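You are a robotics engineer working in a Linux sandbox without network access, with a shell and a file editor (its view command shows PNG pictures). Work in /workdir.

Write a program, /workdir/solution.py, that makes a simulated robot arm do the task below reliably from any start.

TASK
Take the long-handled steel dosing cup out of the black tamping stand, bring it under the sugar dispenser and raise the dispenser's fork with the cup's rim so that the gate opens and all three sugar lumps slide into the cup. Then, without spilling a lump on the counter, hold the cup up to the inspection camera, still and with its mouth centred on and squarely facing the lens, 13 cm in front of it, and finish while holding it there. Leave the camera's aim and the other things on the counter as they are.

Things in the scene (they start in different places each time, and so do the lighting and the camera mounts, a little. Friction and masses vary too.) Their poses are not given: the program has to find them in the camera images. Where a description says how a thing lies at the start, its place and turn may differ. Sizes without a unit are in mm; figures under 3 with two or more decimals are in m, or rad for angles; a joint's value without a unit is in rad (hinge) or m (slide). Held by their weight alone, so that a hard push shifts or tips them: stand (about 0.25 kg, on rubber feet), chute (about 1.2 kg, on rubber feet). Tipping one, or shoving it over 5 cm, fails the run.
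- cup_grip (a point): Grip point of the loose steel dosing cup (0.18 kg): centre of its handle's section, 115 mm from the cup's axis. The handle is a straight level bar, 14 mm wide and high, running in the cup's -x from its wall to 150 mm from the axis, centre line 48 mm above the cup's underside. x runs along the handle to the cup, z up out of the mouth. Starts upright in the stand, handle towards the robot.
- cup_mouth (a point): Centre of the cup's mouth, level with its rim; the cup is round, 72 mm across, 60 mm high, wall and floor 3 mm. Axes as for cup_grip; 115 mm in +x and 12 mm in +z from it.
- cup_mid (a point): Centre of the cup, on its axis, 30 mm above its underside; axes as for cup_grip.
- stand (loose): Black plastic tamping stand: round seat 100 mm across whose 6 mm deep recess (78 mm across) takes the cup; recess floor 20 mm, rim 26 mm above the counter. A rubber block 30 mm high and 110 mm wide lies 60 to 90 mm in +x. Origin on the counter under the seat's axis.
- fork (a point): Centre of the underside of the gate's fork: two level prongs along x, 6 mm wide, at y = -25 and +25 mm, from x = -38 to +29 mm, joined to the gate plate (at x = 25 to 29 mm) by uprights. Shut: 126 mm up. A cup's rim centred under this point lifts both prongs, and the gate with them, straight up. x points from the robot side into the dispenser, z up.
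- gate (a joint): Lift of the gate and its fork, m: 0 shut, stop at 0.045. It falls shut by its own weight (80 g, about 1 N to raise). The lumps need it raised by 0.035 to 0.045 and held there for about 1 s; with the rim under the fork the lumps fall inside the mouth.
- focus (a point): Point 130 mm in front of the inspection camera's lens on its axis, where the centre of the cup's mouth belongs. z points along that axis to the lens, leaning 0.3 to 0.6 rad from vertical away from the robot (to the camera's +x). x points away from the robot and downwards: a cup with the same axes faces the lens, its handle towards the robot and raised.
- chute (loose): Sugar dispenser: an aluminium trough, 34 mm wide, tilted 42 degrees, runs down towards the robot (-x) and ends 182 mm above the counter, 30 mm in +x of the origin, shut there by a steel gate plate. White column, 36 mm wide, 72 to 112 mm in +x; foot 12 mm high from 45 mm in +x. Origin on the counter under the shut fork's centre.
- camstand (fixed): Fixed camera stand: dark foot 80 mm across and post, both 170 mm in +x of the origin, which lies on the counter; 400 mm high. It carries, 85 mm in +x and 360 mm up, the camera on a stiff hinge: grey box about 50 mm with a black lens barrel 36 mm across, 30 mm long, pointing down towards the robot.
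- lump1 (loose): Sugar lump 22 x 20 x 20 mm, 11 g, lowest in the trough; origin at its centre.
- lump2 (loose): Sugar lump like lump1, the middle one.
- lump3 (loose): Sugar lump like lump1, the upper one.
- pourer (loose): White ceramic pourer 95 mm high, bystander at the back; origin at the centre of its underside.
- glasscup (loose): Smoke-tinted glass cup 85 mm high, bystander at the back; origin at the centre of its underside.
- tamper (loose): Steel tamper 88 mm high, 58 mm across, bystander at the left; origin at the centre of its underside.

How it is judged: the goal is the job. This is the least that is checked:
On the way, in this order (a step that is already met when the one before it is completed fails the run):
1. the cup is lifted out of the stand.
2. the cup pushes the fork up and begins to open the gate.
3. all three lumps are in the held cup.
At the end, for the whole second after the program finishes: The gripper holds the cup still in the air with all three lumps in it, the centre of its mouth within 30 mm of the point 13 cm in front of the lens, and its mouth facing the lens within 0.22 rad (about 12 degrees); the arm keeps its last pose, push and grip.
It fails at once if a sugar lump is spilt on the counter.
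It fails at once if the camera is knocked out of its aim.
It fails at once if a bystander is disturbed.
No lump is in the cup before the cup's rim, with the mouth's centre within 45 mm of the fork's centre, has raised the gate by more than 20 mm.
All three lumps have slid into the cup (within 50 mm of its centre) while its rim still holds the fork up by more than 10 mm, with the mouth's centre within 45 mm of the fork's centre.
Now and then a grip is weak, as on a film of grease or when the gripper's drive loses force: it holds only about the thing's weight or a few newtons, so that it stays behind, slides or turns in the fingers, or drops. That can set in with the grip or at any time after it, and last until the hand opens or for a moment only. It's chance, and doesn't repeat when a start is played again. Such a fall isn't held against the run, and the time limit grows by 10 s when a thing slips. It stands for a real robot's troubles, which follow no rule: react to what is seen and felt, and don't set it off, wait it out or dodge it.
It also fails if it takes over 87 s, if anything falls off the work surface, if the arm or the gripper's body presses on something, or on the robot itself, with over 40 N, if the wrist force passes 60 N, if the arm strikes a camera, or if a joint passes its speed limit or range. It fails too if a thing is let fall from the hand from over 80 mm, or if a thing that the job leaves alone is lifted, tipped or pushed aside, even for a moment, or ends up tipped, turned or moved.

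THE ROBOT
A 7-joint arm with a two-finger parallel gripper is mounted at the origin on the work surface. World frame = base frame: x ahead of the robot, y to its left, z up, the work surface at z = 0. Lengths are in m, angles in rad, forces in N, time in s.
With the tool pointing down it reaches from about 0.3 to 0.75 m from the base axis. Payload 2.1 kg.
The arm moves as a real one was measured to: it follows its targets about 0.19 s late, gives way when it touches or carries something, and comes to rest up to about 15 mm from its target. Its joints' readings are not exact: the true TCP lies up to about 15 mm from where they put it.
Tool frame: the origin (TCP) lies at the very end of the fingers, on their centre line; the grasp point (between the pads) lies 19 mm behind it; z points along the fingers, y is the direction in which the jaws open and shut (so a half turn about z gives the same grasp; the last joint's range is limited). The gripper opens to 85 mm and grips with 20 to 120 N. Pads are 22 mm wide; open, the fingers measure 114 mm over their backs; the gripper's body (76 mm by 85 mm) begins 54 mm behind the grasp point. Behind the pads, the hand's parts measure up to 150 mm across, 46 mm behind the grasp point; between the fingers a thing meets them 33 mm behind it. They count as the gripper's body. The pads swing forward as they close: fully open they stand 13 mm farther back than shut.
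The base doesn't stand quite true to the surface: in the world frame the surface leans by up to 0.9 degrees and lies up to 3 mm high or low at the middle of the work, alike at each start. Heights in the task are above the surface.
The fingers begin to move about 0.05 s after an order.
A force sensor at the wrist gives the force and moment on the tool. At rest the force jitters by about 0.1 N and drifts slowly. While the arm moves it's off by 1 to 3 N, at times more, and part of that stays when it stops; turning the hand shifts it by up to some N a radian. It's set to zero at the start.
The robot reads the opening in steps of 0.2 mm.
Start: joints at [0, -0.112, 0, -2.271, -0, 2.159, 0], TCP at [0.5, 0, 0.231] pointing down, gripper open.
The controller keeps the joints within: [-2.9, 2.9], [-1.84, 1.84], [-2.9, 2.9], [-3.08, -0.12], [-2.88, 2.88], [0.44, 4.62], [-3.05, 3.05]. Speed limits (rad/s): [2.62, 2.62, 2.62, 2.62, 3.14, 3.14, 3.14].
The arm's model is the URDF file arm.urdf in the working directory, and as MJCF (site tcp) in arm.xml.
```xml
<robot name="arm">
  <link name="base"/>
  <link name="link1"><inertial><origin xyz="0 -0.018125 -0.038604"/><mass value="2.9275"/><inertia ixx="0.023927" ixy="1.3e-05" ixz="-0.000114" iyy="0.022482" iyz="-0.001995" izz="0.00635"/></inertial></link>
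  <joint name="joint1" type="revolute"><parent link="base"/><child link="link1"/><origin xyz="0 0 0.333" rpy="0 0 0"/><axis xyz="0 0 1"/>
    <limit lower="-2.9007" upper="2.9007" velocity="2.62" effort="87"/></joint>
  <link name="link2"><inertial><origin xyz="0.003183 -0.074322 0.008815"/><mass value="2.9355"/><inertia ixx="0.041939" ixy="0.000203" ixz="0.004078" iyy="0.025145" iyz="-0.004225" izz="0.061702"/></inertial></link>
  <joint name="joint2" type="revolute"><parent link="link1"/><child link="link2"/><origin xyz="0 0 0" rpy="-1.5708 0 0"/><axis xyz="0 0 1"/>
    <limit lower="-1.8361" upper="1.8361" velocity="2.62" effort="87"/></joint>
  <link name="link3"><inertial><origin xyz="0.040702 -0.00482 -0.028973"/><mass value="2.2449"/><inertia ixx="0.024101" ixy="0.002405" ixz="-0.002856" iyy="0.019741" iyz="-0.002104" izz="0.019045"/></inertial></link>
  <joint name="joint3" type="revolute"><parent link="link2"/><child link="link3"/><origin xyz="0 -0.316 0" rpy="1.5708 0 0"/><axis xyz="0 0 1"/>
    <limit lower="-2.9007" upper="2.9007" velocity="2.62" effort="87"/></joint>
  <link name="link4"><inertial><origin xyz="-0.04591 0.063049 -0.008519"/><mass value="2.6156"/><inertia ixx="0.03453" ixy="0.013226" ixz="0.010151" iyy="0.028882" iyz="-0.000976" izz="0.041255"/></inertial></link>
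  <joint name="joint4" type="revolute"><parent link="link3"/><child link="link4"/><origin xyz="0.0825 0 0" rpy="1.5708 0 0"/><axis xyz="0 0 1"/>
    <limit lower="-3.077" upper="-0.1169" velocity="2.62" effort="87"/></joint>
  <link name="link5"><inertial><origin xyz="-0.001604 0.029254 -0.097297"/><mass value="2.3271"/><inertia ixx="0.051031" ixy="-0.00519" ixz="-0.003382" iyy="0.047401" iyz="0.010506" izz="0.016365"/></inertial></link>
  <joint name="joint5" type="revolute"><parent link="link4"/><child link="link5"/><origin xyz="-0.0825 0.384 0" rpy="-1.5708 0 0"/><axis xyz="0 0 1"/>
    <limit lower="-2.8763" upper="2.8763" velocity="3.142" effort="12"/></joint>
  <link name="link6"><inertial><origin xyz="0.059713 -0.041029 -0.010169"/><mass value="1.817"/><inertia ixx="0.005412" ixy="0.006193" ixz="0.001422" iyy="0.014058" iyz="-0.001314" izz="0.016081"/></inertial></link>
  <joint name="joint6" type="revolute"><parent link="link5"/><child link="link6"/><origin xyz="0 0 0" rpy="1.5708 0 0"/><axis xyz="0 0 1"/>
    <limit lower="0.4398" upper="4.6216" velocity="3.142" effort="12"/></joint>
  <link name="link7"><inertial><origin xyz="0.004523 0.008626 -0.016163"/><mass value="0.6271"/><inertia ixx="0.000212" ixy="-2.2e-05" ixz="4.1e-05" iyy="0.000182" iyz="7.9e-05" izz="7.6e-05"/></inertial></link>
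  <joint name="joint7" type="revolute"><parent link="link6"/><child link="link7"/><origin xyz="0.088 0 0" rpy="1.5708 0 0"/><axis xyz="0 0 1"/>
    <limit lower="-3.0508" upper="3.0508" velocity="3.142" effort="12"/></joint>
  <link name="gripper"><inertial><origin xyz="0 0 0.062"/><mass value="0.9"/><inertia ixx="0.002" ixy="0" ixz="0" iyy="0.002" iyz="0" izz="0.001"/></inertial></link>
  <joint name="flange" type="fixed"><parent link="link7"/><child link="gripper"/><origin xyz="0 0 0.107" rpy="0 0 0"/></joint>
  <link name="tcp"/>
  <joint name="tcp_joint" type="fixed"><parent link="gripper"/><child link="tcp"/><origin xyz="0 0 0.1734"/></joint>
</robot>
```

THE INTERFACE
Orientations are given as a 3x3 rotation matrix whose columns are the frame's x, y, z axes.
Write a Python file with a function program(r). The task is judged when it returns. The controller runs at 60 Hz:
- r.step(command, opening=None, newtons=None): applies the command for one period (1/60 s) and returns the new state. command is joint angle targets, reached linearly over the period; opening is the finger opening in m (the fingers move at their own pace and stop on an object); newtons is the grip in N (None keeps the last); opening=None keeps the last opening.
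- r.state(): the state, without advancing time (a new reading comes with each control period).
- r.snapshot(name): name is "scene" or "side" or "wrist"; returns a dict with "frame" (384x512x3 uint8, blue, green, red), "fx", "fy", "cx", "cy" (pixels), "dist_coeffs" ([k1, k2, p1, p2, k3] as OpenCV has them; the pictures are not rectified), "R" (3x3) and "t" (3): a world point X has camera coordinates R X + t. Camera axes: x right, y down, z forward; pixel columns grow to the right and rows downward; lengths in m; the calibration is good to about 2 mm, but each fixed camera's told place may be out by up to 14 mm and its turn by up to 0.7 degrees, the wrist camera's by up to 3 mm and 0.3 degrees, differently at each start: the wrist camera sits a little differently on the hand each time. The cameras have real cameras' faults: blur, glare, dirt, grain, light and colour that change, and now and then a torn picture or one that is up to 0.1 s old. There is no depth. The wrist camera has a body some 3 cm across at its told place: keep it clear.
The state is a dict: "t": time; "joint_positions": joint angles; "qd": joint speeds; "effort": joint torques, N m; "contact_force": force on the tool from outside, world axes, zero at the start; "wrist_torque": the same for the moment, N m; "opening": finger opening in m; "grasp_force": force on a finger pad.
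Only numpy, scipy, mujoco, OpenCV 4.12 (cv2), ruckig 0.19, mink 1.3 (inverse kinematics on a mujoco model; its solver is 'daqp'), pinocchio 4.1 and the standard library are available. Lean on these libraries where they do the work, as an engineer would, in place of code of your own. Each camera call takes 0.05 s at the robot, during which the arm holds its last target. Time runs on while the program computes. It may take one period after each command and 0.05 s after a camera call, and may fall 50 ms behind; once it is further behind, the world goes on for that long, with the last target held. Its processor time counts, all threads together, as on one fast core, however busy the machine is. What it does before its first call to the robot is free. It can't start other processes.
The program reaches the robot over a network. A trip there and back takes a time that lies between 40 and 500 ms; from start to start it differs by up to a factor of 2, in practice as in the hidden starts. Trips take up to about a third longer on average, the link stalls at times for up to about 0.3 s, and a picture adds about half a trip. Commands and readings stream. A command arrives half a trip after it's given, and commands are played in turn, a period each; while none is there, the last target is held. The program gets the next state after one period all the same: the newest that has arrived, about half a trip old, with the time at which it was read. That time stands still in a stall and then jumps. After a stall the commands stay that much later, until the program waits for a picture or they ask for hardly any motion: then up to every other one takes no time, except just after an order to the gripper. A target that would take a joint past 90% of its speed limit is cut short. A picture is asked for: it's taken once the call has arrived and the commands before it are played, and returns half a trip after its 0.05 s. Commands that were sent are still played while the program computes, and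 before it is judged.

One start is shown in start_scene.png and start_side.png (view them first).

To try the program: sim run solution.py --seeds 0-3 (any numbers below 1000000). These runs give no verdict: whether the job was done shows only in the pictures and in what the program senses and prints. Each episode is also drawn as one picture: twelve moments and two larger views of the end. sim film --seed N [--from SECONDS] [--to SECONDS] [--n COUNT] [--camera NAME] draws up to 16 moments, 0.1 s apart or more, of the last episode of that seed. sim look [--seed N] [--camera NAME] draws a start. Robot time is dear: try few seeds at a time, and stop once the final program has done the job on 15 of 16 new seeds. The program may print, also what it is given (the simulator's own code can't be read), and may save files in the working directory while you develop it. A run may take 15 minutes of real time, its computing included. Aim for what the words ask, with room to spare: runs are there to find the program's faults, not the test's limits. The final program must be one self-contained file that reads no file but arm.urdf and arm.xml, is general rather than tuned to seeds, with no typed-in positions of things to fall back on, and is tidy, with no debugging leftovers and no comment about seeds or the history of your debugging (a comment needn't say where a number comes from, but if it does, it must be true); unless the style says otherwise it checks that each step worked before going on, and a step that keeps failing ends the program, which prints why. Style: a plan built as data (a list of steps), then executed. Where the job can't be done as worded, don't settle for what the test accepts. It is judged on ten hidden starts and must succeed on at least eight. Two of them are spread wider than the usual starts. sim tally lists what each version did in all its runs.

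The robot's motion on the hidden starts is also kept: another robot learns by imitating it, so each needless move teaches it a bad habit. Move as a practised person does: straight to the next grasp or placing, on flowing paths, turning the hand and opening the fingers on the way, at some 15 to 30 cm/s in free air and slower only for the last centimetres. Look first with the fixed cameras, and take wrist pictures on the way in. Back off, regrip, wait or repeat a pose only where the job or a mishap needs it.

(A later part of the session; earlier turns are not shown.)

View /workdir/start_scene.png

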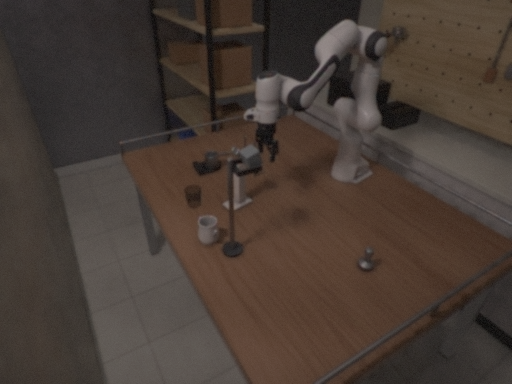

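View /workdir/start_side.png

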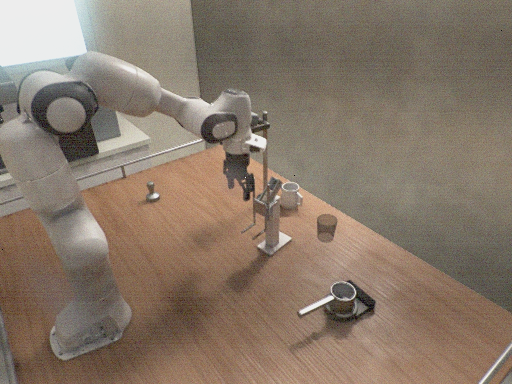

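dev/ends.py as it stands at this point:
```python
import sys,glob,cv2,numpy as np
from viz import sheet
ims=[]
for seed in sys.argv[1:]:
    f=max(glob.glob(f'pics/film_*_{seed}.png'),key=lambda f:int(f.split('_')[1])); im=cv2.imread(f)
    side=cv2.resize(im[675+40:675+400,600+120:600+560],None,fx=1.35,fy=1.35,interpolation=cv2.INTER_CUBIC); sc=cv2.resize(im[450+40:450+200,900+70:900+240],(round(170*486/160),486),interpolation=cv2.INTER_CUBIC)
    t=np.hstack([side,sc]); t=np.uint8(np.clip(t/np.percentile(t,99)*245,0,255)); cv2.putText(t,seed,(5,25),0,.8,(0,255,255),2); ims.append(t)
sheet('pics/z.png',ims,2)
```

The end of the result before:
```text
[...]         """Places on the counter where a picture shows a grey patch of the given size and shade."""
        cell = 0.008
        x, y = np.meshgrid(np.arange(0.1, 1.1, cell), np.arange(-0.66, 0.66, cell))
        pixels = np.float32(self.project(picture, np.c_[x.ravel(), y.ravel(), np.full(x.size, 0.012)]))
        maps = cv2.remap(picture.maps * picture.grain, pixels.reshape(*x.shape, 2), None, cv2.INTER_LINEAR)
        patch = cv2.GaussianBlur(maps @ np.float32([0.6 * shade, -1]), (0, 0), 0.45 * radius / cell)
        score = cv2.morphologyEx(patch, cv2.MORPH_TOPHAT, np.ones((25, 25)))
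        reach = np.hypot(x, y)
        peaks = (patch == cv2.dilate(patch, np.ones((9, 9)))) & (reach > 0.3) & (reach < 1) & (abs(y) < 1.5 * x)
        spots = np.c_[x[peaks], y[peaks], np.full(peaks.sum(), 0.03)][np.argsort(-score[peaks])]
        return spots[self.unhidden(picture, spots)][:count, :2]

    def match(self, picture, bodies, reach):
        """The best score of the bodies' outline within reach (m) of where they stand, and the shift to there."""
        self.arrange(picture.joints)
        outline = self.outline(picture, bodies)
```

```bash
cd /workdir && export OMP_NUM_THREADS=1 OPENBLAS_NUM_THREADS=1 && python dev/ends.py 200 201 202 203 204 205 206 207 && cp pics/z.png pics/z_a.png && python dev/ends.py 208 209 210 211 212 213 214 215 && cp pics/z.png pics/z_b.png; sed -n 760,1254p solution.py
```

View /workdir/pics/z_a.png

View /workdir/pics/z_b.png

```text
        return np.mean([reading.excess for reading in self.readings if reading.t > self.readings[-1].t - seconds])

    def hold(self, seconds, until=None):
        for _ in range(round(seconds / PERIOD)):
            self.send(self.wanted)
            if until and until():
                break

    def settle(self):
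        """Hold until the arm has all but stopped."""
        self.hold(0.08)
        self.hold(0.6, until=lambda: np.linalg.norm(self.readings[-1].velocity[:3]) < 0.025)

    def trim(self):
        """Learn from how far the resting arm is off its target."""
        self.bias = np.clip(self.bias + 0.6 * stiffness(self.jacobian(self.wanted)) @ (self.wanted - self.joints),
                            -FRICTION, FRICTION)

    def follow(self, poses, tool, offsets, speeds, watch=None):
        """Move a frame fixed to the flange through poses, no faster than the speeds given for them.

        `watch` is called each period, and may return HALT, or the index of the pose at which to end."""
        steps = np.diff(poses[:, :3, 3], axis=0)
        turns = Rotation.from_matrix(poses[1:, :3, :3] @ np.swapaxes(poses[:-1, :3, :3], 1, 2)).magnitude()
        lengths = np.hypot(np.linalg.norm(steps, axis=1), 0.2 * turns) + 1e-7
        bending = np.linalg.norm(np.gradient(steps / lengths[:, None], axis=0), axis=1) / lengths
        speeds = np.minimum(np.broadcast_to(speeds, len(poses))[1:], np.sqrt(0.6 / (bending + 1e-6)))
        clock = np.r_[0, np.cumsum(lengths / gaussian_filter1d(minimum_filter1d(speeds, 7), 4, mode="nearest"))]

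        knots = np.linspace(0, clock[-1], max(4, round(clock[-1] / 0.1)))
        flanges = CubicSpline(clock, poses @ np.linalg.inv(tool))(knots)
        path = [self.wanted + offsets]
        for flange in flanges:
            flange[:3, :3] = Rotation.from_matrix(flange[:3, :3]).as_matrix()
            path.append(self.solve(flange, path[-1], 3))
        if np.linalg.norm(self.flange_pose(path[-1])[:3, 3] - flanges[-1, :3, 3]) > 0.006:
            raise Failed("the pose is out of reach")
        path = np.array(path[1:]) - offsets
        path += np.outer(1 - ease(knots / knots[-1]), self.wanted - path[0])
        haste = np.maximum(abs(np.diff(path, axis=0)).max(axis=1) / knots[1] / JOINT_SPEED, 1)
        slowed = np.r_[0, np.cumsum(knots[1] * gaussian_filter1d(haste, 1, mode="nearest"))]
        clock, path = np.interp(clock, knots, slowed), CubicSpline(slowed, path)

        timer, now, then = Ruckig(1, PERIOD), InputParameter(1), OutputParameter(1)
        now.max_velocity, now.max_acceleration, now.max_jerk = [1], [3], [16]
        now.target_position = [clock[-1]]
        result = Result.Working
        while result == Result.Working:
            result = timer.update(now, then)
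            then.pass_to_input(now)
            s, rate, gain = then.new_position[0], then.new_velocity[0], then.new_acceleration[0]
            self.send(path(s), path(s, 1) * rate, path(s, 2) * rate ** 2 + path(s, 1) * gain)
            end = watch and watch()
            if end == HALT:
                now.control_interface, now.max_acceleration, now.max_jerk = ControlInterface.Velocity, [5], [40]
            elif end is not None:
                now.target_position = [np.interp(end, np.arange(len(clock)), clock)]


# ---------------------------------------------------------------- the job

GRASP = pose((0, 0, 0.1544)) @ np.diag([1, -1, -1, 1])     # the grasp point on the flange, z towards the wrist
GRIP_IN_CUP = pose((-0.115, 0, -0.012))
CUP_CENTRE, CUP_WEIGHT, LUMPS_WEIGHT, GATE_WEIGHT = (-0.015, 0, -0.03, 1), 1.8, 0.33, 0.9
CUP_HEIGHT, CUP_RADIUS, SEAT_HEIGHT = 0.06, 0.036, 0.02
PRONG_BEARING = 0.024        # how far before and behind the cup's axis the prongs cross its rim
FORK_HEIGHT = 0.126
UNDER_FORK = 0.018
GATE_LIFT, GATE_OPEN = 0.042, 0.035
JOLT = 0.008                 # the cup sinks about this far in the fingers as the lumps set off
FOCUS = 0.160                # from the camera's hinge: the barrel, then 13 cm
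HOVER = 0.125
OPEN, HALF_OPEN, EASED = 0.085, 0.045, 0.0135
FAST, CLOSE_IN, CAREFUL, RAISING = 0.27, 0.16, 0.1, 0.06
FIXED_CAMERAS = "side", "scene"
ALL_CAMERAS = "wrist", *FIXED_CAMERAS
STATIONS = "column", "stand", "post", "camera"
SMALL_PIVOTS = np.arange(0, 0.31, 0.03)


def require(condition, complaint):
    if not condition:
        raise Failed(complaint)


class Job:
    """The steps, which raise Failed when what is seen or felt shows that they did not work."""

    def __init__(self, robot):
        self.scene = Scene()
        self.arm = Arm(robot)
        self.lean = 0.0             # of the hand from vertical as it takes the cup
        self.tare = 0.0             # the excess moment when nothing is amiss
        self.squeeze = 0.0          # the pads' force when the cup was last known to sit still
        self.fork_height = 0.0      # the shut fork's, as felt
        self.landed = False         # lumps have come down
        self.filled = False         # ... and the gate has been open long enough for all of them
        self.views = deque(maxlen=6)                 # the latest pictures from the fixed cameras
        self.trail, self.last_heading = [], 0.0      # where to look for the cup if it is lost

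    # Looking and knowing

    def look(self, cameras):
        pictures = []
        for name in cameras:
            shot = self.arm.robot.snapshot(name)
            self.arm.state = self.arm.robot.state()
            told = np.eye(4)
            told[:3, :3], told[:3, 3] = shot["R"].T, -shot["R"].T @ shot["t"]
            if name != "wrist":
                self.scene.mount(name, told)
            elif not self.arm.readings:      # the mount is taken while the arm has not yet moved
                self.scene.mount(name, np.linalg.inv(self.arm.flange_pose(self.arm.joints)) @ told)
            pictures.append(Picture(name, shot, self.arm.joints))
        self.views.extend(picture for picture in pictures if picture.name != "wrist")
        return pictures

    def fit(self, pictures, needed, others=()):
        """Fit the scene to the pictures; if a needed thing isn't clearly there, undo the fit and fail."""
        before = self.scene.mean.copy(), self.scene.cov.copy()
        clarity = self.scene.update(pictures, needed + others)
        if min(clarity[thing] for thing in needed) < CLEAR:
            self.scene.mean, self.scene.cov = before
            raise Failed("the pictures don't clearly show the " + NAMES[min(needed, key=clarity.get)])

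    def where(self, name, joints=None):
        self.scene.arrange(self.arm.joints if joints is None else joints)
        return self.scene.frame(name)

    def tool(self):
        """The frame that paths move, on the flange: the held cup or else the grasp point."""
        return np.linalg.inv(self.where("gripper")) @ self.where("held") if self.scene.holding else GRASP

    def planned(self):
        """Where the tool was last sent."""
        tool = self.tool()
        return self.where("gripper", self.arm.wanted) @ tool

    def droop(self):
        """The angle by which the hand must lean for the held cup to be level."""
        return np.arctan2(*(GRASP[:3, :3].T @ self.tool()[:3, 2])[::2])

    def rim_height(self, joints=None):
        """Height of the held cup's rim where it bears the prongs."""
        cup = self.where("held", joints)
        return cup[2, 3] + PRONG_BEARING * abs(cup[2, 0])

    def gate_lift(self, joints=None):
        return self.rim_height(joints) - self.fork_height

    def grasp_pose(self):
        return self.where("cup") @ GRIP_IN_CUP @ pose(pitch=-self.lean)

    def fork_pose(self, lift):
        return self.where("chute") @ pose((0, 0, FORK_HEIGHT + lift))

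    def focus_pose(self):
        return self.where("head") @ pose((0, 0, -FOCUS))

    def balls(self):
        balls = MM * np.array(HAND_BALLS + (SHUT_BALLS if self.scene.holding else OPEN_BALLS))
        if not self.scene.holding:
            return balls
        cup, tool = MM * np.array(CUP_BALLS + ([LUMP_BALL] if self.landed else [])), self.tool()
        return np.r_[balls, np.c_[cup[:, :3] @ tool[:3, :3].T + tool[:3, 3], cup[:, 3]]]

    # Feeling and moving

    def load(self, extra=0.0):
        self.arm.load = (self.tool() @ CUP_CENTRE)[:3], CUP_WEIGHT + LUMPS_WEIGHT * self.landed + extra

    def pinched(self):
        """Whether the handle is between the pads."""
        return 0.009 < self.arm.state["opening"] < 0.018

    def shifted_in_hand(self):
        """The pads' force stays steady unless the handle moves between them."""
        return not self.pinched() or abs(self.arm.state["grasp_force"] - self.squeeze) > 1.5

    def feel_for_lumps(self):
        """Falling lumps show as jolts in the wrist while the gate is high enough to let them by."""
        pitches = [reading.pitch for reading in list(self.arm.readings)[-90:] if self.gate_lift(reading.joints) > 0.024]
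        if len(pitches) > 1 and (self.shifted_in_hand() or abs(np.diff(pitches)).max() > 0.07):
            self.landed = True

    def move(self, poses, speeds, watch=None):
        if len(poses) > 1 and np.abs(poses[-1] - poses[0]).max() > MM:
            self.arm.follow(poses, self.tool(), self.scene.offsets, speeds, watch)

    def open_fingers(self, opening):
        self.arm.fingers(opening)
        self.arm.hold(1.5, until=lambda: self.arm.state["opening"] > 0.75 * opening)
        require(self.arm.state["opening"] > 0.75 * opening, "the fingers did not open")

    def curve_to(self, goal, arrive, rise=0.0):
        """Poses and speeds that go straight up or down by `rise`, then on a clear curve that ends along `arrive`."""
        start, tool = self.planned(), self.tool()
        clear = shifted(start, rise * UP)
        line = straight(start, clear, round(abs(rise) / 0.002) + 1)[:-1]
        way = goal[:3, 3] - clear[:3, 3]
        leave = 0.05 * UP if rise > 0 else -0.025 * UP if rise < 0 else None
        curve = route(clear, goal, leave, way / 10 + arrive, tool, self.balls(), self.scene.obstacles())
        return np.r_[line, curve], np.r_[np.full(len(line), CAREFUL), np.full(len(curve), FAST)]

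    def way_out(self, cup):
        """How far the cup must first go down to be clear of the fork, or up to be clear of the stand or counter."""
        fork, stand, dip = self.fork_pose(0), self.where("stand"), CUP_RADIUS * abs(cup[2, 0])
        above_fork = cup[2, 3] + dip - fork[2, 3]
        if np.linalg.norm((cup - fork)[:2, 3]) < 0.05 and above_fork > -0.008:
            return -above_fork - 0.012
        by_stand = np.linalg.norm((cup - stand)[:2, 3]) < 0.12
        rise = stand[2, 3] + (0.038 if by_stand else 0.018) - (cup[2, 3] - CUP_HEIGHT * cup[2, 2] - dip)
        return rise if rise > 0.004 else 0.0

    def carry(self, goal, arrive):
        """Take the cup off its support or down from the fork, and on to the goal. Stop if it slips."""
        start = self.planned()
        rise = self.way_out(start)
        free, alarms = rise == 0, 0
        self.load()
        self.trail = deque([start[:2, 3]], maxlen=40)

        def watch():
            nonlocal free, alarms
            if alarms < 3:
                cup, change = self.where("held"), self.arm.readings[-1].excess - self.tare
                self.trail.append(cup[:2, 3])
                free = free or (cup - start)[2, 3] * np.sign(rise) > abs(rise) - 0.008
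                alarms = 3 if self.shifted_in_hand() else alarms + 1 if free and abs(change) > 0.11 else 0
                if free and not alarms:
                    self.tare += 0.04 * change      # the sensor's zero wanders as the hand turns
            return HALT if alarms == 3 else None

        self.move(*self.curve_to(goal, arrive, rise), watch)
        self.arm.settle()
        require(watch() != HALT, "the cup slipped")

    def check_seat(self, goal):
        """The grip must be firm, and the cup straight enough in it for the hand to bring it to the goal."""
        self.load()
        self.squeeze = self.arm.state["grasp_force"]
        require(self.pinched() and self.squeeze > 60, "the grip is weak or empty")
        reach = wrist_distance(goal @ np.linalg.inv(self.tool()))
        require(self.droop() < (0.9 if self.landed else max(0.36, self.lean + 0.1))
                and WRIST_RANGE[0] - 0.015 < reach < WRIST_RANGE[1] + 0.02, "the cup has turned too far in the fingers")

    # The job's steps

    def find_things(self):
        wrist, *fixed = self.look(ALL_CAMERAS)
        self.scene.search(fixed)
        self.fit(fixed, ("column", "post", "cup"), ("stand", "tamper"))
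        self.scene.search_aim(fixed)
        self.scene.update(fixed, ("camera",))
        self.scene.update([wrist], ("pads", "stand", "cup", "column", "post"))
        cups = np.array([self.where("cup"), self.fork_pose(-UNDER_FORK), self.fork_pose(GATE_LIFT), self.focus_pose()])
        self.trail, self.last_heading = [cups[0, :2, 3]], heading(cups[0])

        def strain(lean):
            """A slight lean keeps the wrist off the camera; more or less of it brings far or near poses in reach."""
            reach = wrist_distance(cups @ GRIP_IN_CUP @ pose(pitch=-lean) @ np.linalg.inv(GRASP))
            return abs(reach - np.clip(reach, *WRIST_RANGE)).max() + 0.01 * abs(lean - 0.15)

        self.lean = min(np.arange(0, 0.36, 0.025), key=strain)

    def come_over_handle(self):
        goal = shifted(self.grasp_pose(), HOVER * UP)
        if np.abs(goal - self.planned()).max() > 0.02:
            self.move(*self.curve_to(goal, -0.015 * UP))
            self.arm.settle()
        self.scene.doubt("cup", (0, 0, 0, 0, 0, 0.06))
        self.fit(self.look(("wrist",)), ("cup",), ("pads", *STATIONS))
        self.arm.trim()

    def reach_handle(self):
        self.arm.fingers(HALF_OPEN)
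        self.move(sidle(self.planned(), self.grasp_pose(), 0.7), CLOSE_IN)
        require(np.linalg.norm(self.arm.state["contact_force"]) < 12, "the fingers ran into something")

    def grip_handle(self):
        """Close the fingers, and meanwhile take a second look at the dispenser, now that the arm stands elsewhere."""
        self.tare = self.arm.excess(0.3)
        self.arm.fingers(0)
        self.arm.hold(PERIOD)
        self.scene.doubt("column", (0, 0, 0.03))
        self.scene.update(list(self.views)[-2:] + self.look(FIXED_CAMERAS), ("column",))
        self.arm.hold(0.6, until=lambda: self.arm.state["grasp_force"] > 100)
        self.arm.hold(0.05)
        self.squeeze = self.arm.state["grasp_force"]
        require(self.pinched() and self.squeeze > 60, "the fingers have no firm hold of the handle")
        seat = np.linalg.inv(self.where("gripper") @ GRASP) @ self.where("cup") @ GRIP_IN_CUP
        self.scene.take_cup(GRASP @ pose(seat[:3, 3] * (1, 0, 1), pitch=np.arcsin(-seat[2, 0])))

    def carry_to_fork(self):
        goal = self.fork_pose(-UNDER_FORK)
        self.carry(goal, 0.03 * goal[:3, 0])
        require(mismatch(self.where("held"), goal)[0] < 0.012, "the cup is not under the fork")

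    def raise_fork(self):
        """Rise until the fork is felt, and by the gate's lift from there."""
        lift = GATE_LIFT if self.landed else GATE_LIFT + JOLT
        poses = sidle(self.planned(), self.fork_pose(lift + 0.015), 0.2)
        self.fork_height, usual = self.fork_pose(0)[2, 3], self.arm.excess(0.15)
        felt = slipped = False

        def watch():
            nonlocal felt, slipped
            readings = list(self.arm.readings)[-12:]
            slipped = slipped or (not felt and self.shifted_in_hand())
            pressed = min(readings[-1].excess, readings[-2].excess) > usual + 0.06
            if pressed and not felt and self.rim_height() > self.fork_height - 0.009:
                free = max((k for k, reading in enumerate(readings) if reading.pitch < usual + 0.05), default=0)
                heights = [self.rim_height(reading.joints) for reading in readings[free:free + 2]]
                self.fork_height, felt = np.clip(self.fork_height, min(heights), max(heights)), True
                self.load(GATE_WEIGHT)
            height = self.fork_height + (lift if felt else lift - 0.008)
            return HALT if slipped else np.interp(height, poses[:, 2, 3], np.arange(len(poses)))

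        self.move(poses, RAISING, watch)
        self.arm.settle()
        self.feel_for_lumps()
        require(not slipped, "the cup slipped")
        require(felt, "the fork was not felt")

    def catch_lumps(self):
        """Hold the gate open while the lumps fall, and meanwhile see how far they have jolted the cup."""
        self.arm.hold(0.1)
        self.feel_for_lumps()
        pictures, droop = self.look(ALL_CAMERAS), self.droop()
        self.scene.reseat(pictures, SMALL_PIVOTS, MM)
        self.scene.set_gate(self.gate_lift())
        try:
            self.fit(pictures, ("held",), STATIONS)
        finally:
            self.scene.set_gate(0)
        self.landed = self.landed or self.droop() > droop + 0.03
        self.check_seat(self.fork_pose(GATE_LIFT))
        if self.gate_lift() < GATE_OPEN:
            goal = self.fork_pose(0)
            goal[2, 3] = self.fork_height + GATE_LIFT
            self.load(GATE_WEIGHT)
            self.move(straight(self.planned(), goal), RAISING)
            self.arm.hold(1.2)
            self.feel_for_lumps()
            require(not self.shifted_in_hand(), "the cup slipped")
        require(self.gate_lift() >= GATE_OPEN, "the gate did not stay open")
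        require(self.landed, "no lump was felt to fall")
        self.filled = True
        print(f"gate held {self.gate_lift() / MM:.0f} mm up")

    def find_aim(self):
        """Settle the camera's aim from the pictures so far together, as the arm hides it in some of them."""
        self.scene.search_aim(self.views)
        self.scene.doubt("post", (0.002, 0.002, 0))
        self.fit(self.views, ("post", "camera"))

    def carry_to_camera(self):
        goal = self.focus_pose()
        self.carry(goal, 0.02 * goal[:3, 0])

    def face_lens(self):
        pictures = self.look(ALL_CAMERAS)
        self.scene.reseat(pictures, SMALL_PIVOTS, MM)
        self.fit(pictures, ("held",), STATIONS)
        distance, angle = mismatch(self.where("held"), self.focus_pose())
        if distance > 0.007 or angle > 0.05:
            self.arm.trim()
            self.move(straight(self.planned(), self.focus_pose()), CAREFUL)
            self.arm.hold(0.3)
        self.arm.hold(0.1)
        require(not self.shifted_in_hand(), "the cup slipped")
        distance, angle = mismatch(self.where("held"), self.focus_pose())
        require(distance < 0.012 and angle < 0.08, "the cup is not squarely in front of the lens")
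        print(f"holding the cup {distance / MM:.0f} mm and {angle:.2f} rad from the camera's focus, as seen")

    # Steps for mishaps

    def look_again(self):
        self.look(FIXED_CAMERAS)

    def loosen_grip(self):
        require(self.pinched(), "the fingers missed the handle")
        self.open_fingers(HALF_OPEN)

    def inspect_grip(self):
        """See how the cup sits in the fingers now, and whether the job can go on with that."""
        self.arm.hold(0.3)
        require(self.pinched(), "the cup is gone from the fingers")
        pictures = self.look(ALL_CAMERAS)
        self.scene.reseat(pictures, np.arange(-0.1, 1.7, 0.04) + self.lean - self.droop(), 0.004)
        self.fit(pictures, ("held",))
        self.check_seat(self.focus_pose() if self.filled else self.fork_pose(0))
        self.arm.hold(0.2)
        if self.way_out(self.where("held")) == 0:      # it is seen to hang clear
            self.tare = self.arm.excess(0.1)
        require(self.arm.excess(0.1) - self.tare > -0.12, "the fingers no longer carry the cup")

    def set_cup_down(self):
        """Lower the cup until its front edge touches, then ease the grip and let the handle down until it is level."""
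        if not self.pinched():
            return
        cup, stand = self.planned(), self.where("stand")
        front, yaw = np.array([CUP_RADIUS, 0, -CUP_HEIGHT, 1]), heading(cup)
        level = pose(cup[:3, 3], yaw)
        level = shifted(level, (cup @ front - level @ front)[:3])
        if np.linalg.norm((level - stand)[:2, 3]) < 0.025:
            level[:3, 3] = (stand @ (0, 0, SEAT_HEIGHT + CUP_HEIGHT, 1))[:3]
        else:
            level[:3, 3] = self.free_spot(level)
        edge, tilt = shifted(pose(yaw=yaw), (level @ front)[:3]), max(np.arctan2(-cup[2, 0], cup[2, 2]), 0)
        grips = [(edge @ pose(pitch=pitch) @ pose(-front[:3]) @ GRIP_IN_CUP)[:3, 3]
                 for pitch in np.linspace(tilt, 0, 30)]
        cups = np.array([shifted(cup, grip - (cup @ GRIP_IN_CUP)[:3, 3]) for grip in grips])
        self.move(sidle(cup, cups[0], 0.7), CAREFUL)
        self.arm.load = NO_LOAD
        self.arm.fingers(EASED)
        self.move(cups, CAREFUL)
        self.arm.settle()
        self.trail = [level[:2, 3]]

    def free_spot(self, level):
        """The nearest place, no farther out, where a cup with this heading can stand on the bare counter."""
        offsets = np.mgrid[-0.2:0.001:0.02, -0.14:0.141:0.02, 0:1].reshape(3, -1).T
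        spots = np.r_[level[:2, 3], self.where("counter")[2, 3] + CUP_HEIGHT] + offsets
        cups = np.array([shifted(level, spot - level[:3, 3]) for spot in spots])
        balls = MM * np.array(CUP_BALLS + [(-115, y, -12, 20) for y in (-45, 0, 45)])
        gaps = clearances(self.scene.obstacles(), balls[:, :3] @ level[:3, :3].T + spots[:, None], balls[:, 3])
        reach = wrist_distance(cups @ GRIP_IN_CUP @ pose(pitch=-self.lean) @ np.linalg.inv(GRASP))
        cramped = (gaps[1:].min(axis=0) < 0.02) | (reach < WRIST_RANGE[0])
        return spots[np.argmin(np.linalg.norm(offsets, axis=1) + cramped)]

    def let_go(self):
        if self.scene.holding:
            self.last_heading = heading(self.where("held"))
        self.scene.set_holding(False)
        self.arm.load = NO_LOAD
        self.open_fingers(OPEN)
        start = self.planned()
        height = np.clip(SEAT_HEIGHT + CUP_HEIGHT + GRIP_IN_CUP[2, 3] + HOVER, start[2, 3], start[2, 3] + HOVER)
        self.move(straight(start, pose((*start[:2, 3], height), heading(start), -self.lean)), CLOSE_IN)
        self.arm.settle()

    def find_cup(self):
        pictures = self.look(ALL_CAMERAS)
        self.scene.search_cup(pictures, distinct(self.trail), self.last_heading)
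        self.fit(pictures, ("cup",), ("stand",))
        self.scene.forget(self.scene.freedoms("cup"), (0.008, 0.008, 0.006, 0.03, 0.06, 0.08))


# ---------------------------------------------------------------- the plan

# When a step fails, the steps that mend it are run, and then the step again unless they take its place.
Step = namedtuple("Step", "name run mend again", defaults=((), True))

FIND_CUP = Step("find the cup", Job.find_cup)
LET_GO = Step("let go and rise", Job.let_go)
COME_OVER = Step("come over the handle", Job.come_over_handle, [FIND_CUP])
START_OVER = [LET_GO, FIND_CUP, COME_OVER]
REACH = Step("reach down to the handle", Job.reach_handle, START_OVER)
LOOSEN = Step("loosen the grip", Job.loosen_grip, [*START_OVER, REACH], again=False)
GRIP = Step("grip the handle", Job.grip_handle, [LOOSEN])
SET_DOWN = Step("set the cup down", Job.set_cup_down)
INSPECT = Step("inspect the grip", Job.inspect_grip, [SET_DOWN, *START_OVER, REACH, GRIP], again=False)
TO_FORK = Step("carry the cup under the fork", Job.carry_to_fork, [INSPECT])
RAISE = Step("raise the fork", Job.raise_fork, [INSPECT, TO_FORK])
TO_CAMERA = Step("carry the cup to the camera", Job.carry_to_camera, [INSPECT])

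PLAN = [
    Step("find the things", Job.find_things),
    COME_OVER,
    REACH,
    GRIP,
    TO_FORK,
    RAISE,
    Step("catch the lumps", Job.catch_lumps, [INSPECT, TO_FORK, RAISE]),
    Step("find the camera's aim", Job.find_aim, [Step("look again", Job.look_again)]),
    TO_CAMERA,
    Step("face the lens", Job.face_lens, [INSPECT, TO_CAMERA]),
]
TRIES = 5


def program(r):
    job, todo, failures = Job(r), deque(PLAN), Counter()
    while todo:
        step = todo.popleft()
        try:
            step.run(job)
        except Failed as trouble:
            failures[step.name] += 1
            print(f"{job.arm.state['t']:.1f} s, {step.name}: {trouble}")
            if failures[step.name] == TRIES:
                print(f"giving up: '{step.name}' failed {TRIES} times")
                return
            todo.extendleft(reversed([*step.mend, step] if step.again else step.mend))
```

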